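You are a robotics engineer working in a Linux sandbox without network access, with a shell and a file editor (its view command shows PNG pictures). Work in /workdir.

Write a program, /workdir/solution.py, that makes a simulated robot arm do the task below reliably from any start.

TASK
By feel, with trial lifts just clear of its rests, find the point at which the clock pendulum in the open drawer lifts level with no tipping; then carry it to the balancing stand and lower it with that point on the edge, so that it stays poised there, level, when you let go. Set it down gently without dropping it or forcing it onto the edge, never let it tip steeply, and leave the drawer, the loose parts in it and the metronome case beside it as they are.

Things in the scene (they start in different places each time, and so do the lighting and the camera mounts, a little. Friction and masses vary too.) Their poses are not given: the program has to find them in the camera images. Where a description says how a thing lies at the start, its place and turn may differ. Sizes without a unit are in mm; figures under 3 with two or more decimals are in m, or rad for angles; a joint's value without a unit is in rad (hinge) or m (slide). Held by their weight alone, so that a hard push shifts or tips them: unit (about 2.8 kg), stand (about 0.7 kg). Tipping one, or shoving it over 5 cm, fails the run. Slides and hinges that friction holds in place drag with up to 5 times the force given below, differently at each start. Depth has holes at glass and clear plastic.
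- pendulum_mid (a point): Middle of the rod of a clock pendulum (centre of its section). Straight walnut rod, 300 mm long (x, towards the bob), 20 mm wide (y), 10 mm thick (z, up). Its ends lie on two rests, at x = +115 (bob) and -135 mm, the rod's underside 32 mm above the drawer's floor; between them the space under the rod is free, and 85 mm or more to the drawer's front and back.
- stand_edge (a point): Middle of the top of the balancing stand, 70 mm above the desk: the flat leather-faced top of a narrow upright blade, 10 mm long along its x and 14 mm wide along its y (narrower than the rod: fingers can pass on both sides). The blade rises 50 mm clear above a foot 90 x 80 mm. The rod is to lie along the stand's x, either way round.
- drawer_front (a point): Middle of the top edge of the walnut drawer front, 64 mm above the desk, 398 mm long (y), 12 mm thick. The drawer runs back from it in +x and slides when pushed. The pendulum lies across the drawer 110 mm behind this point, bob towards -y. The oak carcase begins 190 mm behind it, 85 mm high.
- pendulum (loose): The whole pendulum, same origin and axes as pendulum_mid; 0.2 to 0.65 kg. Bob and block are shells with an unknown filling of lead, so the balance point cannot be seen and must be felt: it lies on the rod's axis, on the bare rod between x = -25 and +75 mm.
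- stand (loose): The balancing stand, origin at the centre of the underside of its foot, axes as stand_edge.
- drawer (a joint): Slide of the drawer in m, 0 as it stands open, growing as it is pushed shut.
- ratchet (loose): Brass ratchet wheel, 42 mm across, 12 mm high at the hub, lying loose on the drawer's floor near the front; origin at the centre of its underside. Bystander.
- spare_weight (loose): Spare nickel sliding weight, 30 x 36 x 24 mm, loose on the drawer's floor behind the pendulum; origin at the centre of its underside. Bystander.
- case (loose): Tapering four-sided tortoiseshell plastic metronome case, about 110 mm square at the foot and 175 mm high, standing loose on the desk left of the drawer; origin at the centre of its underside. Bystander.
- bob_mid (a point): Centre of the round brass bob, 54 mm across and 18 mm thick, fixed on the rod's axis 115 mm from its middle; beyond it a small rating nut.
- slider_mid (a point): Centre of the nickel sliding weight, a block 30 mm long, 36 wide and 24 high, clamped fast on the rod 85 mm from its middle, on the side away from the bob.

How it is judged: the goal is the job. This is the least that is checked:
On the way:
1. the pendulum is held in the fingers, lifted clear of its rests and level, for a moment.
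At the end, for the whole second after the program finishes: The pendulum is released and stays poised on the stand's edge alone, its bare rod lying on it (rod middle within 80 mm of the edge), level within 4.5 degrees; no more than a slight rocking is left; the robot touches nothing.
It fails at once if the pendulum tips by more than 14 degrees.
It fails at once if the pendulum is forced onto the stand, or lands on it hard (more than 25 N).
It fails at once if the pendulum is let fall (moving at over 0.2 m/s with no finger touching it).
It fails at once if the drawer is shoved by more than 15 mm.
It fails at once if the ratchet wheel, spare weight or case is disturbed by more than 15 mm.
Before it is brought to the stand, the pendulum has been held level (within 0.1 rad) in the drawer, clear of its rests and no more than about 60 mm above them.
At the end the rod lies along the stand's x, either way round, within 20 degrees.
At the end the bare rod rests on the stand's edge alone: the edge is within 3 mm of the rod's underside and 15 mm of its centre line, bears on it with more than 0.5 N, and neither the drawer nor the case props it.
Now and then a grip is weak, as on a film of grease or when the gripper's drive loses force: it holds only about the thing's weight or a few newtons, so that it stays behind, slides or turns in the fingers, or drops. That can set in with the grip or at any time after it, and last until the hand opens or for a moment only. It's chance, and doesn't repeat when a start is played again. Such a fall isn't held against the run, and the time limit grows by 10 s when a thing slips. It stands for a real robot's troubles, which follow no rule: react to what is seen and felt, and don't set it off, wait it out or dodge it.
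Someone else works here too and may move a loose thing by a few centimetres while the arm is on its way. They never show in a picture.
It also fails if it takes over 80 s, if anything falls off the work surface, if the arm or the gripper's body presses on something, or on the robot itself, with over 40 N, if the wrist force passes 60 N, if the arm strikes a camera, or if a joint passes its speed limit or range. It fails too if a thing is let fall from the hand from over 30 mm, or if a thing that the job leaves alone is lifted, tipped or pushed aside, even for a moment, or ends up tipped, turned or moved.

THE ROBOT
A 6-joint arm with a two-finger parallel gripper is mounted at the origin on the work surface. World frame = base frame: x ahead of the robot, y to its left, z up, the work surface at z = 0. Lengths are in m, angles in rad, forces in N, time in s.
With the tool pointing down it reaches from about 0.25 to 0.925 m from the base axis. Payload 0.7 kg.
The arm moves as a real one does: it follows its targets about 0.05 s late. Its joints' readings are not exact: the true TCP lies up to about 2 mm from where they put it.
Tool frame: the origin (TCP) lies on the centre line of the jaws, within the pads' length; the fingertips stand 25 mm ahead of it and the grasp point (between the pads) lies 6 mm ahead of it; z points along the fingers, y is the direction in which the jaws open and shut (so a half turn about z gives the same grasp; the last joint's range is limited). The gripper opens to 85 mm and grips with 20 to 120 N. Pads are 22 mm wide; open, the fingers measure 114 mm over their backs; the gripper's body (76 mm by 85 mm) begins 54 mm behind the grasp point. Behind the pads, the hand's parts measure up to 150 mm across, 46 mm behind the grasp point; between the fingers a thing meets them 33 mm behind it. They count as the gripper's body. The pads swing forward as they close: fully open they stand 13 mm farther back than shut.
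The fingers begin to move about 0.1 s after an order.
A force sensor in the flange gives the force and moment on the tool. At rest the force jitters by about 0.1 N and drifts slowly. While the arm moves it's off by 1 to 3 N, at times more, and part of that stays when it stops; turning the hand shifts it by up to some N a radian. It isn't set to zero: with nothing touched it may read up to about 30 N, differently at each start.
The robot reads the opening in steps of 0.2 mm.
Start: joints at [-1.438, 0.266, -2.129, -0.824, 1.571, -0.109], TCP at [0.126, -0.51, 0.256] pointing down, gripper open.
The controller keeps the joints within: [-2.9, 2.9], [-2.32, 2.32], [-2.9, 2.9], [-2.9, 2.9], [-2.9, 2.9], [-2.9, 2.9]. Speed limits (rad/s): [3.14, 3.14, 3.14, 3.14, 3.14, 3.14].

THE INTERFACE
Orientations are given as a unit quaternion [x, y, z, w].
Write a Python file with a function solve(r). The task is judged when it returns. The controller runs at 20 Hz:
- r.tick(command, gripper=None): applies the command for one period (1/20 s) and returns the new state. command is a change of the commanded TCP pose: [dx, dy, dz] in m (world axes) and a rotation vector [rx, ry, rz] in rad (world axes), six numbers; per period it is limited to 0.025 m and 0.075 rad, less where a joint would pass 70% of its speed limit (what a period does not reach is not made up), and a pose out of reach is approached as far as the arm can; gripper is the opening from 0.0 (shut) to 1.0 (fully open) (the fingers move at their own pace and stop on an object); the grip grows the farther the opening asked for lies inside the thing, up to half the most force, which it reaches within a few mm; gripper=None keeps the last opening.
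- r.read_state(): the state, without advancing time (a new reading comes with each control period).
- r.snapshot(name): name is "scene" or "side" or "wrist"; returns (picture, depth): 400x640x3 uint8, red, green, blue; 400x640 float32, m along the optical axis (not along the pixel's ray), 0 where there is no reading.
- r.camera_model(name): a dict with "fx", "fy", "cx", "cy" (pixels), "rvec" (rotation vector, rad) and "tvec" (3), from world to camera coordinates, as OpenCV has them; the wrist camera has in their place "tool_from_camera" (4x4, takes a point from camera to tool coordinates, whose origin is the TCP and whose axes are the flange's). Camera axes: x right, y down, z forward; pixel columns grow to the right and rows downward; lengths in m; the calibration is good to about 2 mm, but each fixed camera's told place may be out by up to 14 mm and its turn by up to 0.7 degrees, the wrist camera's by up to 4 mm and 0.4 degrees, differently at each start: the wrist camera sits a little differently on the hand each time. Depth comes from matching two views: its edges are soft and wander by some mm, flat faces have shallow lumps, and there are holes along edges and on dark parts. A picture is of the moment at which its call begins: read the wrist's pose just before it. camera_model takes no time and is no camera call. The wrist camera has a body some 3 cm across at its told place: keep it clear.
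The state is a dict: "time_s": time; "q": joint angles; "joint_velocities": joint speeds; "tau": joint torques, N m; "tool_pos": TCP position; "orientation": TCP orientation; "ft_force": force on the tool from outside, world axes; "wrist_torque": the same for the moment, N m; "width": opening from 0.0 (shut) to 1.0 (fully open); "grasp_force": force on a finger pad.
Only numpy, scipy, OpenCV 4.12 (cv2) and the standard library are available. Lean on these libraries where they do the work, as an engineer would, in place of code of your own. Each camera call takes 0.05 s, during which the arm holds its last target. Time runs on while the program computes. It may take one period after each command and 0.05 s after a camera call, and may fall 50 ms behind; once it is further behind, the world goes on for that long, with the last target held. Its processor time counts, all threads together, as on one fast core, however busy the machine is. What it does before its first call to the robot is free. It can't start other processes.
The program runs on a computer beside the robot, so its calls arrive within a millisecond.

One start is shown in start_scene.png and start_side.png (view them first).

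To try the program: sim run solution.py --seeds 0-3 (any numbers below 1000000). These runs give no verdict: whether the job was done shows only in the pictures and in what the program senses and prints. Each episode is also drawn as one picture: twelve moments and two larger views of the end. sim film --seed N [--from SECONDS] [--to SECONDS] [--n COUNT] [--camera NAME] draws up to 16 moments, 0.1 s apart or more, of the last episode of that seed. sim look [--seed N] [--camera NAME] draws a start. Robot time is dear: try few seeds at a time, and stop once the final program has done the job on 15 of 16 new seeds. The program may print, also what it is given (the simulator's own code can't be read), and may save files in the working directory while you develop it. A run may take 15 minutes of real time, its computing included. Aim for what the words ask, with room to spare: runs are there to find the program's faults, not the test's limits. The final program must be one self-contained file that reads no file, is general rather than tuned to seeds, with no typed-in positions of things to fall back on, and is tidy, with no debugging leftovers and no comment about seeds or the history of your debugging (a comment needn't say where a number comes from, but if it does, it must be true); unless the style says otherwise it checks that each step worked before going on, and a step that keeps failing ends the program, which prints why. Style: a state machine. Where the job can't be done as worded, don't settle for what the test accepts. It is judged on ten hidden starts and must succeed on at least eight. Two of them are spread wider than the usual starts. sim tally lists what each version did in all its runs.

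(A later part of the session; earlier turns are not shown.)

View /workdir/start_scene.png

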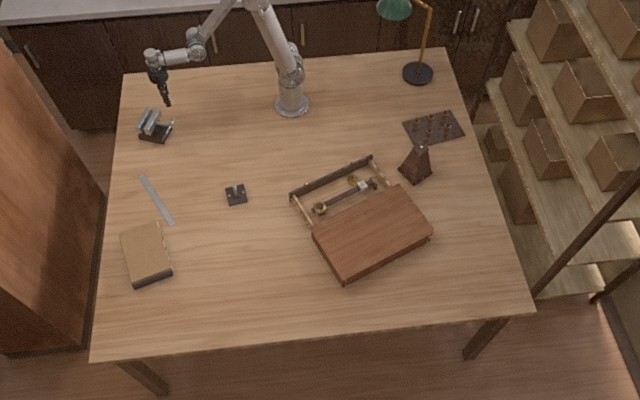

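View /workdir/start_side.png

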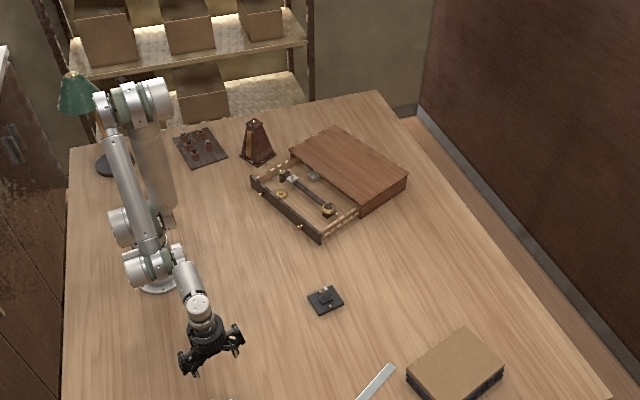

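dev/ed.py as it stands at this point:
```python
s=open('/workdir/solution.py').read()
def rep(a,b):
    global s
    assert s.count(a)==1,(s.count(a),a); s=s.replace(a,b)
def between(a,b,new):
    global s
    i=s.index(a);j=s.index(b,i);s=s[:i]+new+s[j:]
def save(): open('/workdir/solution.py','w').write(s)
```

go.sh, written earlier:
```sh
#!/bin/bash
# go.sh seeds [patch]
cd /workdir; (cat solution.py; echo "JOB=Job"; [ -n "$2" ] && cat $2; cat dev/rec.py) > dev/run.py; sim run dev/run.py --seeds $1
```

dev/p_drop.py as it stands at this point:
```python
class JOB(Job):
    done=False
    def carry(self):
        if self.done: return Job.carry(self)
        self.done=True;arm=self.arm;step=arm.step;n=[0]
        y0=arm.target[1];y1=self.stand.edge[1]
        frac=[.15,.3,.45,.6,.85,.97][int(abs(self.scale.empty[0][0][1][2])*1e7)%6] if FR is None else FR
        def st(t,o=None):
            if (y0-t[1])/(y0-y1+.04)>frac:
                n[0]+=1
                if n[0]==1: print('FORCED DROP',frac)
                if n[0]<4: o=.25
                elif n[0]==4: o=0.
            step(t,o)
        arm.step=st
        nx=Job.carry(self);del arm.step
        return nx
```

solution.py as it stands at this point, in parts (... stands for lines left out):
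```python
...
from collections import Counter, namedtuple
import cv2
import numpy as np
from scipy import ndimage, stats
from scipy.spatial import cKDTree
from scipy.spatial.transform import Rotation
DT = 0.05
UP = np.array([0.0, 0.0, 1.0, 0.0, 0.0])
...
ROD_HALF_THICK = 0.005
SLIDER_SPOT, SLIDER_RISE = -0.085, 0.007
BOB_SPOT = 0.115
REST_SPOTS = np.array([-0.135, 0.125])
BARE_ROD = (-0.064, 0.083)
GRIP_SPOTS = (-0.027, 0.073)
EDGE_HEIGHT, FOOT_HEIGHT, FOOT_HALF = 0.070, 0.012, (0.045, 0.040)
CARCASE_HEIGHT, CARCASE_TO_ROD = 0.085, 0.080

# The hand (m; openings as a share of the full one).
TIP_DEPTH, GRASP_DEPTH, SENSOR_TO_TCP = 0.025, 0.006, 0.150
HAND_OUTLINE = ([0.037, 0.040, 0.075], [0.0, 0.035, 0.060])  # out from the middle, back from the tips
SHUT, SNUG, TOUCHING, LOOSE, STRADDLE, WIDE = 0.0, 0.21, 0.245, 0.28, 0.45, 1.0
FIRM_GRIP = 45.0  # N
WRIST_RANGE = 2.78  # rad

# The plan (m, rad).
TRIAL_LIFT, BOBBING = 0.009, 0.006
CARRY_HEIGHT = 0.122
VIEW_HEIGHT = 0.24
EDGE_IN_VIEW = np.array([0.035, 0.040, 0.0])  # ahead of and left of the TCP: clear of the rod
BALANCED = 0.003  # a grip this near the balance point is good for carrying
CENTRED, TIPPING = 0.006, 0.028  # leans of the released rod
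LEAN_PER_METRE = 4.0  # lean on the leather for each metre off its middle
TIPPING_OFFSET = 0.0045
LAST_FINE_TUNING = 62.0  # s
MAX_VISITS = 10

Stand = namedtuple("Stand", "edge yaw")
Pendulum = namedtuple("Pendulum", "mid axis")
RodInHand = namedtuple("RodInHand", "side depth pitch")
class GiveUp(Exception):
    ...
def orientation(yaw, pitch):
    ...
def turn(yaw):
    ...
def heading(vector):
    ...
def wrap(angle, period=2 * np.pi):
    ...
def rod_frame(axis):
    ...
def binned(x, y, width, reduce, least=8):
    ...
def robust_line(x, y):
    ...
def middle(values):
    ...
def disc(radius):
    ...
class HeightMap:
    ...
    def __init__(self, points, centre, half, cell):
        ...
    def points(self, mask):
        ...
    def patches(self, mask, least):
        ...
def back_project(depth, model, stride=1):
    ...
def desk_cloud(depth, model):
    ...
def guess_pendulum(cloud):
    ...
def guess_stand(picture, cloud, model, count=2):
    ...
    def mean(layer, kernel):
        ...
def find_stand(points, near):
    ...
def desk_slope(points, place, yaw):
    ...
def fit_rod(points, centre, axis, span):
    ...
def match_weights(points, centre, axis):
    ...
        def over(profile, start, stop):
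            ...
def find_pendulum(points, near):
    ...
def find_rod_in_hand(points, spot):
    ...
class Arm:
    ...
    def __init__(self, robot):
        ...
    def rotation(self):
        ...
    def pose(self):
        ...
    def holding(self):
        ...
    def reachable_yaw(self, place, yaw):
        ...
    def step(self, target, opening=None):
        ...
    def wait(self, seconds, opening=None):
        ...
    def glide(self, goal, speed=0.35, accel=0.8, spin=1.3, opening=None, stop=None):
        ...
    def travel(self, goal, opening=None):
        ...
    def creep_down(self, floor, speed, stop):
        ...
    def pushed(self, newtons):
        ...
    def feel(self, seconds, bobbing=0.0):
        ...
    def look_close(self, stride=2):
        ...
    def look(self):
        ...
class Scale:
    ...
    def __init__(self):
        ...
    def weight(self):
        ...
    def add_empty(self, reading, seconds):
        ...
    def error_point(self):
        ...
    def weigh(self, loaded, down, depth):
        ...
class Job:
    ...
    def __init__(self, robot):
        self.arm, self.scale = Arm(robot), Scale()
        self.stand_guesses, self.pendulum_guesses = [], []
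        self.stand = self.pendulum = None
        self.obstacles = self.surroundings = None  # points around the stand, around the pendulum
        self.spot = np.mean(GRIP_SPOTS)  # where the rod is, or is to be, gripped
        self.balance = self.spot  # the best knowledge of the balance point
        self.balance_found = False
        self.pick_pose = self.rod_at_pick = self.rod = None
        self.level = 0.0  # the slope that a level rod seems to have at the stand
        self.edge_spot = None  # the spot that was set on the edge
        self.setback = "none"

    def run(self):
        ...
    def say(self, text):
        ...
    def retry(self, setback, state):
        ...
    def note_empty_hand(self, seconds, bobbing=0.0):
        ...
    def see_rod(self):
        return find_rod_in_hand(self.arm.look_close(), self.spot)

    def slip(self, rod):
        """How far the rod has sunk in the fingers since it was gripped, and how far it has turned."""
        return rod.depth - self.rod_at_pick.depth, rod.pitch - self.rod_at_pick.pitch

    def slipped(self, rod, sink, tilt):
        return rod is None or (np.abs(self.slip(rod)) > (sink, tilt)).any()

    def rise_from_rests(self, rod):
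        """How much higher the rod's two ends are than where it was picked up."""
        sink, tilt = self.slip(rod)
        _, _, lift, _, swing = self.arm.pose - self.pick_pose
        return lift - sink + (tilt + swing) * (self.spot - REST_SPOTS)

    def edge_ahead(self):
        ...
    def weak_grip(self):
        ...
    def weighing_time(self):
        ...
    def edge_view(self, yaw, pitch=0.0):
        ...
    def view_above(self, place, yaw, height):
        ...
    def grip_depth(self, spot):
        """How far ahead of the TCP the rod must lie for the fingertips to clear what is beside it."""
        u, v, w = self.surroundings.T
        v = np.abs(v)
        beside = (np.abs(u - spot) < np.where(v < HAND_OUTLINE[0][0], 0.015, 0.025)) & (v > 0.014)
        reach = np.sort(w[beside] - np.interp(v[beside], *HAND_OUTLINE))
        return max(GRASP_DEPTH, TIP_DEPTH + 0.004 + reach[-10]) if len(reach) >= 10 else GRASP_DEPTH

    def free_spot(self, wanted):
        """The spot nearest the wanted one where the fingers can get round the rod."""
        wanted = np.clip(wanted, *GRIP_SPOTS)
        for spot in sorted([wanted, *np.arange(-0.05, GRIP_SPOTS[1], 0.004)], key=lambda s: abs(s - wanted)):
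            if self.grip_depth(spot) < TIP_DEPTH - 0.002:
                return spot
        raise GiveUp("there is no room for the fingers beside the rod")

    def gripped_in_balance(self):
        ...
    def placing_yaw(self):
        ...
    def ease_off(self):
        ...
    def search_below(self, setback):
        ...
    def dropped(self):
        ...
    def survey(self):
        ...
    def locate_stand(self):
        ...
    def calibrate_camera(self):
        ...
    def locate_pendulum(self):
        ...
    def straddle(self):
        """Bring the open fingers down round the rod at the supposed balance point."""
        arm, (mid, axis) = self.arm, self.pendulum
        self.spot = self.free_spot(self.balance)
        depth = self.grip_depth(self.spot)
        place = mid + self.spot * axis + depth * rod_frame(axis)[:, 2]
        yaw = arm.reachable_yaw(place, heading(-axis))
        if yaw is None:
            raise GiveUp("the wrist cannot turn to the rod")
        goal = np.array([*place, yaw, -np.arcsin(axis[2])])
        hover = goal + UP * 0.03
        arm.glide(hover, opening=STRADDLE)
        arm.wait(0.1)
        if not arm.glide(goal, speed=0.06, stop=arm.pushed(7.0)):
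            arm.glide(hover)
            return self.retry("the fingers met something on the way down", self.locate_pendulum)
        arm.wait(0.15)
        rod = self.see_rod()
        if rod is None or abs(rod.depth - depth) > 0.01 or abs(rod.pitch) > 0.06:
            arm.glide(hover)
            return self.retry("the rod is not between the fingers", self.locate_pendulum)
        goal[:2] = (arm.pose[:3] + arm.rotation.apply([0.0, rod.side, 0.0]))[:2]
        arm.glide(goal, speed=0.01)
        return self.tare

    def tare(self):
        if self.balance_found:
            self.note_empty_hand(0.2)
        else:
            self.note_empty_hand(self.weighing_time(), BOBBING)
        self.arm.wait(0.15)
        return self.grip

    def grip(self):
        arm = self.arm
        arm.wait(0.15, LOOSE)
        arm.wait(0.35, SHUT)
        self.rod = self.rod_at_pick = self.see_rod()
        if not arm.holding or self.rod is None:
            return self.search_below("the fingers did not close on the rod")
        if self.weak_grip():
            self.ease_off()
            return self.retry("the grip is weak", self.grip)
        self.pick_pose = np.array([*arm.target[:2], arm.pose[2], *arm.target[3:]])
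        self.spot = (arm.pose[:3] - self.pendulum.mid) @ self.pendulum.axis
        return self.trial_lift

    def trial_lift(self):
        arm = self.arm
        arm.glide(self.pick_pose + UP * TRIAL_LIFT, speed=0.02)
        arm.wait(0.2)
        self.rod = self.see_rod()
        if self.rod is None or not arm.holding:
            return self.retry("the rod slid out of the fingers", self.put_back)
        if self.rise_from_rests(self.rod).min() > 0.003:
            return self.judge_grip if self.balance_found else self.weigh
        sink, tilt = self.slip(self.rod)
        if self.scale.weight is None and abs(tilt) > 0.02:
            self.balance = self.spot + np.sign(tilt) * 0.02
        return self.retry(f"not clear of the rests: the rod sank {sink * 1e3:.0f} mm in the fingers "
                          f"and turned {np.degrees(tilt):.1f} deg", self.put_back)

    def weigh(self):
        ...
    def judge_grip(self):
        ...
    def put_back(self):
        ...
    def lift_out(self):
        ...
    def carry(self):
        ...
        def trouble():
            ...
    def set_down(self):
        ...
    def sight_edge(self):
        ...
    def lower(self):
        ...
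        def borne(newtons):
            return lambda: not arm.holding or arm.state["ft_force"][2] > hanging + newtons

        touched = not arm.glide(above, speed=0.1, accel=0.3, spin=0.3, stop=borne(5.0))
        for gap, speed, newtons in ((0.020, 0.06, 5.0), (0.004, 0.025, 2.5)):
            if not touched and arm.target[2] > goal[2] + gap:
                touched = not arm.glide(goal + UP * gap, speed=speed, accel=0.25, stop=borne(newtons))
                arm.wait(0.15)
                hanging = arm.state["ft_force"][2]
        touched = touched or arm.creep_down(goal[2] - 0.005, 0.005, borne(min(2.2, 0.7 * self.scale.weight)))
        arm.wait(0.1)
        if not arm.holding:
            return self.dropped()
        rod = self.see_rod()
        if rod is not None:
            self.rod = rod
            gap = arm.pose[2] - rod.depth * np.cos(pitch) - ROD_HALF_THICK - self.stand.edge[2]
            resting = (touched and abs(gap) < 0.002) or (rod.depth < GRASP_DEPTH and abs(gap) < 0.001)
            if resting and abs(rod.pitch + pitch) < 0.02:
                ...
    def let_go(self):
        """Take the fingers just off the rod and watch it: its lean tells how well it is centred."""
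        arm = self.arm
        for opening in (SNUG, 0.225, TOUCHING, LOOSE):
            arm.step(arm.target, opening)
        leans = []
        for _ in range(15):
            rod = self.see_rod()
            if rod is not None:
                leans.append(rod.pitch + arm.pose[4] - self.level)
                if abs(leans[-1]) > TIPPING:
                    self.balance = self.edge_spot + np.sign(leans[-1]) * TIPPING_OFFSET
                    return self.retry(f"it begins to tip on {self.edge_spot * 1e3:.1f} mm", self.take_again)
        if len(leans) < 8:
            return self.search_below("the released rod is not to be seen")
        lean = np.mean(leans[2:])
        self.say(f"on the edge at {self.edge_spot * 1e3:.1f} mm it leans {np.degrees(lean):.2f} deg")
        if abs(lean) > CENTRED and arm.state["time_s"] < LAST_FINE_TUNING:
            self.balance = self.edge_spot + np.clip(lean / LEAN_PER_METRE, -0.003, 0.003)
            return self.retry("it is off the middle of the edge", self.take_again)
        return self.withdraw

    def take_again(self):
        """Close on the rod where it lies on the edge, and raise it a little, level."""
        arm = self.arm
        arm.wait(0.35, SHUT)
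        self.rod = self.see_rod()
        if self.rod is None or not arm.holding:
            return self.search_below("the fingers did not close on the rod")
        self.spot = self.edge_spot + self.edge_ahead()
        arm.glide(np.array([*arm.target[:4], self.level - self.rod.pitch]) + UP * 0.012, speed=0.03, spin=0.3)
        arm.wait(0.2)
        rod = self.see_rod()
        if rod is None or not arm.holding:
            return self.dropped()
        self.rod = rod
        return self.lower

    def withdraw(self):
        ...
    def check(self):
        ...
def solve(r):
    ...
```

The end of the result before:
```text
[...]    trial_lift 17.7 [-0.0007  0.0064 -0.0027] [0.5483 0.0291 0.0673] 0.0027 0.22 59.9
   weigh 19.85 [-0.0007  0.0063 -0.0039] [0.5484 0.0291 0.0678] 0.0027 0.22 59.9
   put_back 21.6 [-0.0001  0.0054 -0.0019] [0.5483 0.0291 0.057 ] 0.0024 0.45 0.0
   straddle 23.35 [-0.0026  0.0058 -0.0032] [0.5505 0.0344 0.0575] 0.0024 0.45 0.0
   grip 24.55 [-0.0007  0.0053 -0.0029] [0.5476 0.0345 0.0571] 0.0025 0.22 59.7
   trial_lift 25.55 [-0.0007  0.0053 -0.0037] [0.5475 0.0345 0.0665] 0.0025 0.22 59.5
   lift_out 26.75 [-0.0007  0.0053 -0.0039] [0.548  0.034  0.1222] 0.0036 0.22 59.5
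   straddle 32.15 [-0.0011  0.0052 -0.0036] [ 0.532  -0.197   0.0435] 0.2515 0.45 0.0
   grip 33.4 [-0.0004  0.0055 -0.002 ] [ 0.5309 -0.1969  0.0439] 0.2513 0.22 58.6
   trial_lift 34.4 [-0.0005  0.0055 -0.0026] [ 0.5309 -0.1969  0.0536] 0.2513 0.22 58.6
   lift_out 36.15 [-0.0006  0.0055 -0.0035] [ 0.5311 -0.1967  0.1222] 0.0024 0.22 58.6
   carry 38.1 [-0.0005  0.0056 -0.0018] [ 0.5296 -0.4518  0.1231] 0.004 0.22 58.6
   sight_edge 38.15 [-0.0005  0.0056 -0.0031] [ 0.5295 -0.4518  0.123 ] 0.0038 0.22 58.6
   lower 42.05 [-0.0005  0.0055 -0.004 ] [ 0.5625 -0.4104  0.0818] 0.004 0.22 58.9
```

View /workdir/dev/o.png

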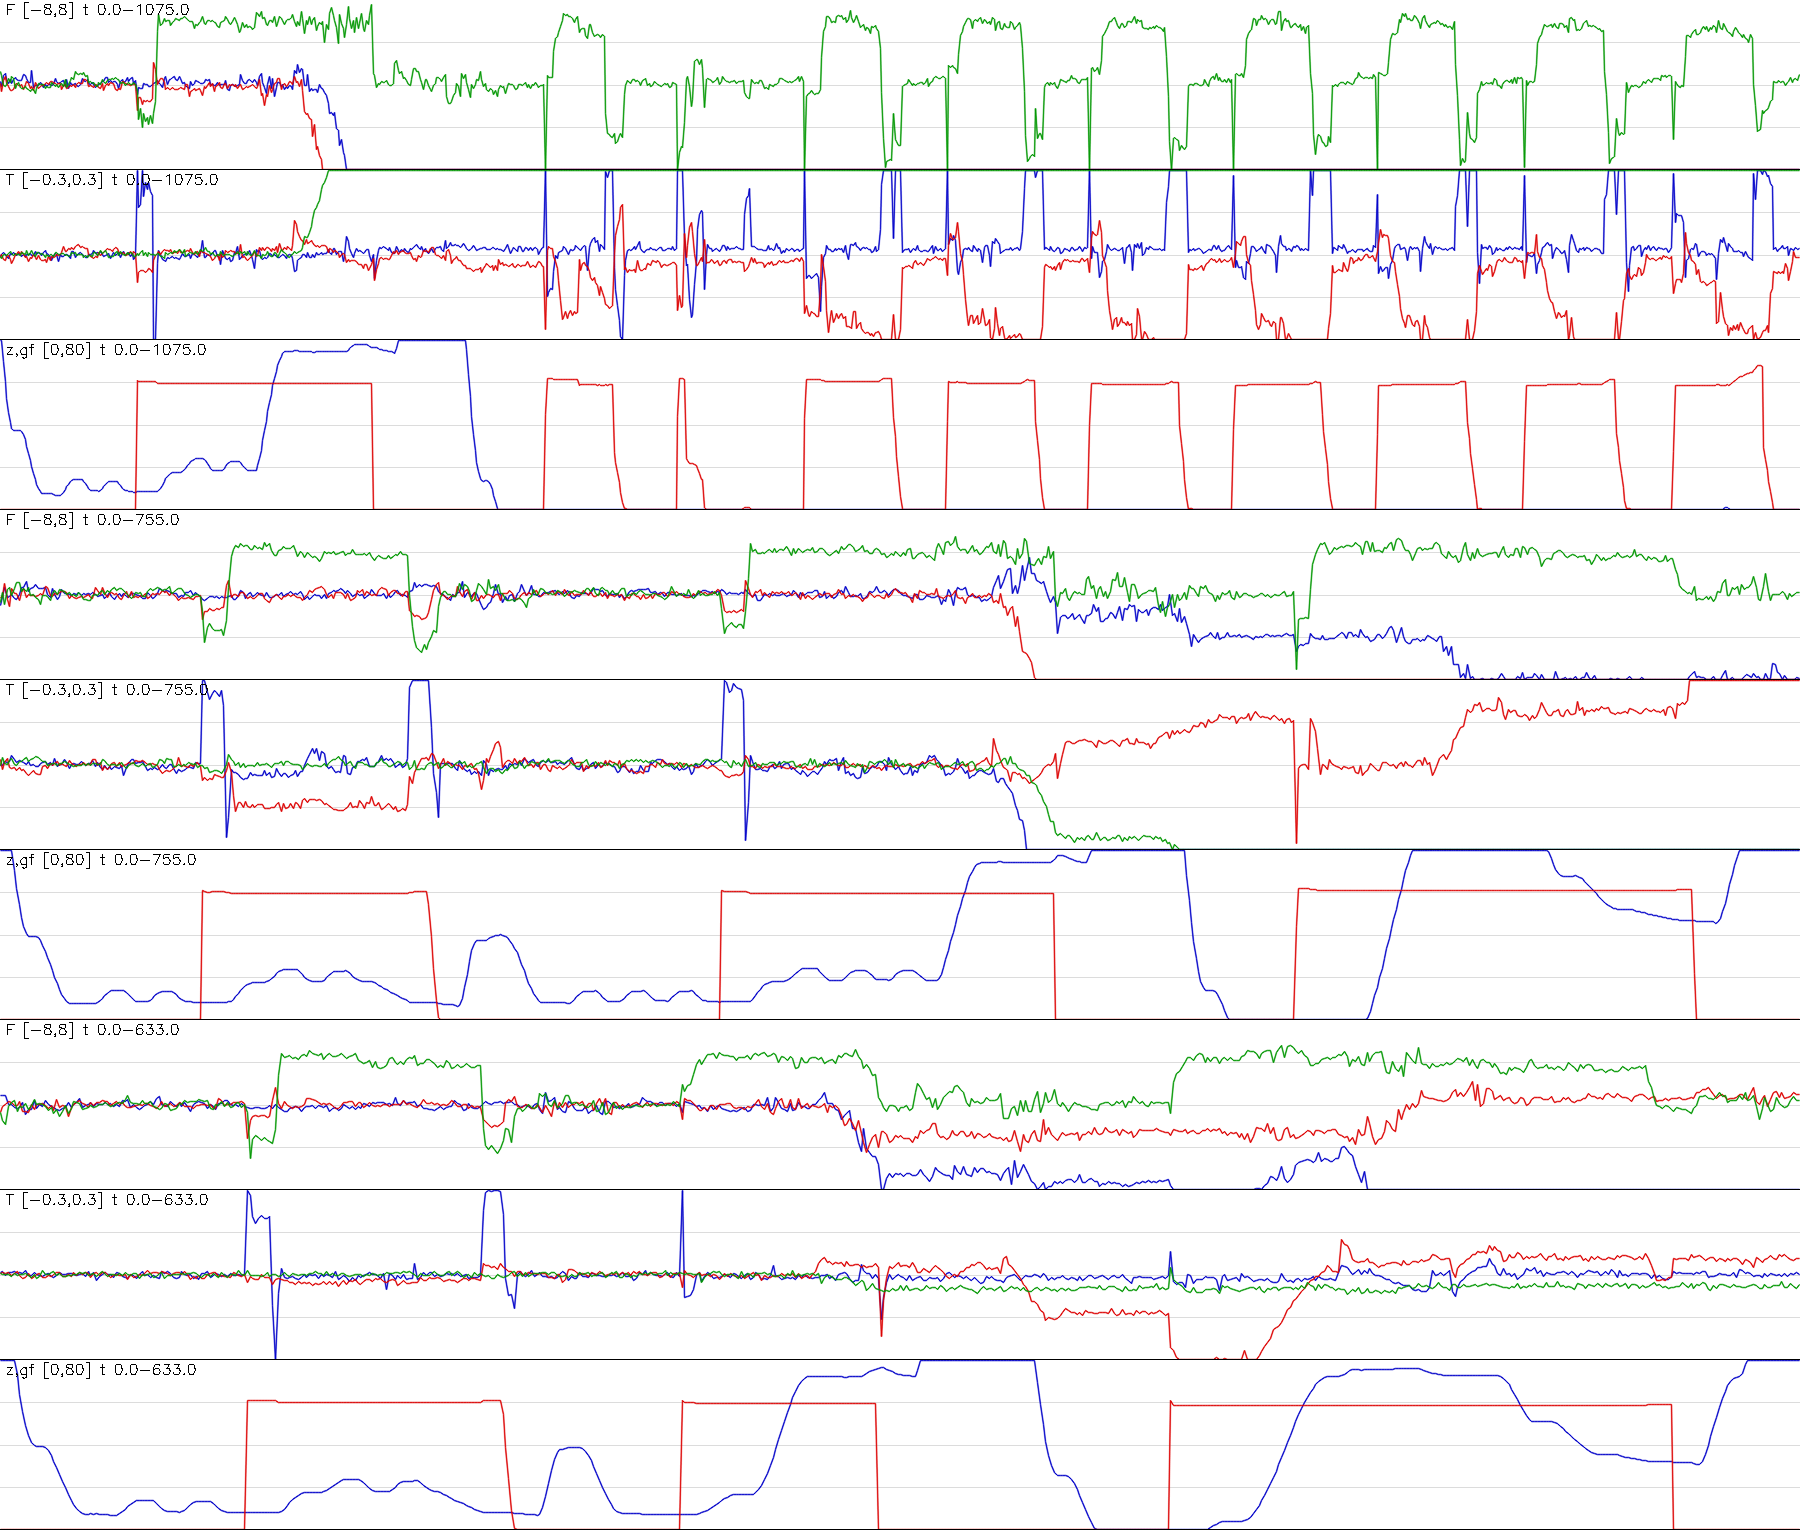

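```bash
cd /workdir/dev; cat > ed3.py <<'E'
from ed import *
rep("self.pick_pose = np.array([*arm.target[:2], arm.pose[2], *arm.target[3:]])","self.pick_pose, self.pose_read_at_pick = arm.target, arm.pose")
rep("self.pick_pose = self.rod_at_pick = self.rod = None","self.pick_pose = self.pose_read_at_pick = self.rod_at_pick = self.rod = None")
rep("self.arm.pose - self.pick_pose","self.arm.pose - self.pose_read_at_pick")
rep("TIP_DEPTH + 0.004 + reach[-10]","TIP_DEPTH + 0.0015 + reach[-10]")
rep("if self.grip_depth(spot) < TIP_DEPTH - 0.002:","if self.grip_depth(spot) < TIP_DEPTH - 0.003:")
rep('''FIRM_GRIP = 45.0  # N
''','''FIRM_GRIP = 45.0  # N
PAD_SAG = 0.15  # rad per N m: the most that the pads give without slipping
''')
rep('''    def slipped(self, rod, sink, tilt):
        return rod is None or (np.abs(self.slip(rod)) > (sink, tilt)).any()
''','''    def sag(self):
        return PAD_SAG * self.scale.weight * abs(self.spot - self.balance)

    def slipped(self, rod, sink, tilt):
        return rod is None or (np.abs(self.slip(rod)) > (sink, tilt + self.sag())).any()
''')
rep('''        if self.rise_from_rests(self.rod).min() > 0.003:
            return self.judge_grip if self.balance_found else self.weigh
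''','''        if self.balance_found:
            return self.judge_grip
        if self.rise_from_rests(self.rod).min() > 0.003:
            return self.weigh
''')
rep("abs(rod.pitch + pitch) < 0.02:","abs(rod.pitch + pitch) < 0.02 + self.sag():")
rep('''        goal[:2] = (arm.pose[:3] + arm.rotation.apply([0.0, rod.side, 0.0]))[:2]
''','''        side = rod.side - (self.rod_at_pick.side if self.rod_at_pick else 0.0)
        goal[:2] = (arm.pose[:3] + arm.rotation.apply([0.0, side, 0.0]))[:2]
''')
between("        lean = np.mean(leans[2:])","    def take_again",'''        lean, rocking = np.mean(leans[2:]), np.ptp(leans[2:]) / 2
        self.say(f"on the edge at {self.edge_spot * 1e3:.1f} mm it leans {np.degrees(lean):.2f} deg "
                 f"and rocks by {np.degrees(rocking):.2f} deg")
        if (abs(lean) < CENTRED and rocking < STILL) or arm.state["time_s"] > LAST_FINE_TUNING:
            return self.withdraw
        self.balance = self.edge_spot + np.clip(lean / LEAN_PER_METRE, -0.003, 0.003)
        return self.retry("it can be set down better", self.straddle_on_edge)

    def straddle_on_edge(self):
        """If the fingers are not already at the edge, slide them there without touching the rod."""
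        arm = self.arm
        if abs(self.edge_ahead()) > 0.005 and self.edge_spot < GRIP_SPOTS[1]:
            arm.wait(0.2, STRADDLE)
            arm.glide(np.array([*self.stand.edge[:2], arm.target[2] - 0.004, arm.target[3], 0.0]), speed=0.06, spin=0.3)
            arm.wait(0.4)
            self.spot = self.edge_spot
        return self.take_again

''')
rep("CENTRED, TIPPING = 0.006, 0.028  # leans of the released rod","CENTRED, STILL, TIPPING = 0.006, 0.009, 0.028  # lean and rocking of the released rod")
save()
E
python3 ed3.py
(cat p_drop.py; echo FR=.93) > p.py; ./go.sh 13-13 dev/p.py
cat > p_off.py <<'E'
class JOB(Job):
    done=False
    def sight_edge(self):
        if not self.done: self.done=True;self.balance+=OFF;print('INJECTED',OFF)
        return Job.sight_edge(self)
    def take_again(self):
        sr=self.see_rod
        def f():
            r=sr();print('   held at',r and np.round(r,4),round(self.arm.pose[4],3));return r
        self.see_rod=f;n=Job.take_again(self);del self.see_rod;return n
E
for p in "14 .0025" "15 -.006"; do set -- $p; (cat p_off.py; echo OFF=$2) > p.py; ./go.sh $1-$1 dev/p.py; done
cat > p_drop2.py <<'E'
class JOB(Job):
    done=False
    def lower(self):
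        if self.done: return Job.lower(self)
        self.done=True;arm=self.arm;step=arm.step;n=[0]
        def st(t,o=None):
            if t[2]<ZZ:
                n[0]+=1
                if n[0]==1: print('FORCED DROP')
                if n[0]<4: o=.25
                elif n[0]==4: o=0.
            step(t,o)
        arm.step=st
        nx=Job.lower(self);del arm.step
        return nx
E
(cat p_drop2.py; echo ZZ=.12) > p.py; ./go.sh 16-16 dev/p.py
```

```text
seed 13: ran (41.42 s, 0.37 s of it while the program computed)
  peaks (forces smoothed over 0.04 s; joint_speed as a share of its limit): {'wrist_N': 6.26, 'joint_speed': 0.42}; upsets: ['stand was moved 32 mm at 1.7 s']
  printed:
      8.6 s  stand at [ 0.46  -0.415], wrist camera corrected by [-0.6 -3.4  2.5] mm
     11.5 s  pendulum at [0.653 0.074 0.052], sloping -0.4 deg
     19.7 s  trial at 23.8 mm: 5.4 N, balance point at 23.3 mm
    FORCED DROP 0.93
     24.6 s  the pendulum fell out of the fingers
     25.6 s  pendulum at [ 0.468 -0.473  0.012], sloping -1.2 deg
     37.7 s  on the edge at 23.7 mm it leans -0.01 deg and rocks by 0.37 deg
     40.0 s  poised on the edge, sloping -0.3 deg
    log 2798
seed 13 drawn, picture: /workdir/pics/film_36_13.png
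1 run
seed 14: ran (49.23 s, 0.42 s of it while the program computed)
  peaks (forces smoothed over 0.04 s; joint_speed as a share of its limit): {'wrist_N': 5.73, 'joint_speed': 0.42}
  printed:
      9.6 s  stand at [ 0.64  -0.315], wrist camera corrected by [ 1.5 -2.1  0.8] mm
     11.6 s  pendulum at [ 0.566 -0.023  0.051], sloping -0.2 deg
     19.8 s  trial at 23.6 mm: 3.9 N, balance point at 58.1 mm
     31.8 s  trial at 59.5 mm: 3.9 N, balance point at 59.2 mm
    INJECTED 0.0025
     41.2 s  on the edge at 62.0 mm it leans -0.78 deg and rocks by 0.74 deg
     41.2 s  it can be set down better
       held at [-0.0006  0.0071 -0.0245] 0.007
       held at [-0.0006  0.0073 -0.0232] 0.027
     45.5 s  on the edge at 59.2 mm it leans 0.02 deg and rocks by 0.05 deg
     47.8 s  poised on the edge, sloping -0.3 deg
    log 6795
seed 14 drawn, picture: /workdir/pics/film_37_14.png
1 run
seed 15: ran (43.88 s, 0.13 s of it while the program computed)
  peaks (forces smoothed over 0.04 s; joint_speed as a share of its limit): {'wrist_N': 17.03, 'joint_speed': 0.42}
  printed:
      8.9 s  stand at [ 0.569 -0.379], wrist camera corrected by [-1.   2.4  2.8] mm
     12.4 s  pendulum at [0.576 0.269 0.052], sloping 0.2 deg
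     20.5 s  trial at 23.8 mm: 5.2 N, balance point at 29.8 mm
    INJECTED -0.006
     35.8 s  it begins to tip on 24.2 mm
       held at [-0.0004  0.0078  0.1489] -0.001
       held at [-0.0004  0.0078  0.1478] -0.156
     40.2 s  on the edge at 29.1 mm it leans 0.12 deg and rocks by 0.09 deg
     42.5 s  poised on the edge, sloping -0.1 deg
    log 2536
seed 15 drawn, picture: /workdir/pics/film_38_15.png
1 run
seed 16: ran (60.13 s, 0.28 s of it while the program computed)
  peaks (forces smoothed over 0.04 s; joint_speed as a share of its limit): {'wrist_N': 8.71, 'joint_speed': 0.43}; upsets: ['stand was moved 20 mm at 2.1 s']
  printed:
      9.0 s  stand at [ 0.513 -0.209], wrist camera corrected by [ 1.7 -0.5  1.6] mm
     11.3 s  pendulum at [0.687 0.157 0.051], sloping -0.0 deg
     19.5 s  trial at 23.7 mm: 3.2 N, balance point at 15.4 mm
     31.0 s  trial at 15.9 mm: 3.2 N, balance point at 13.4 mm
    FORCED DROP
     37.3 s  the pendulum fell out of the fingers
     38.3 s  pendulum at [ 0.55  -0.272  0.011], sloping -1.1 deg
     50.4 s  on the edge at 13.8 mm it leans 0.17 deg and rocks by 0.67 deg
     50.4 s  it can be set down better
     56.4 s  on the edge at 14.8 mm it leans -0.04 deg and rocks by 0.14 deg
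     58.7 s  poised on the edge, sloping -0.1 deg
    log 6423
seed 16 drawn, picture: /workdir/pics/film_39_16.png
1 run
```

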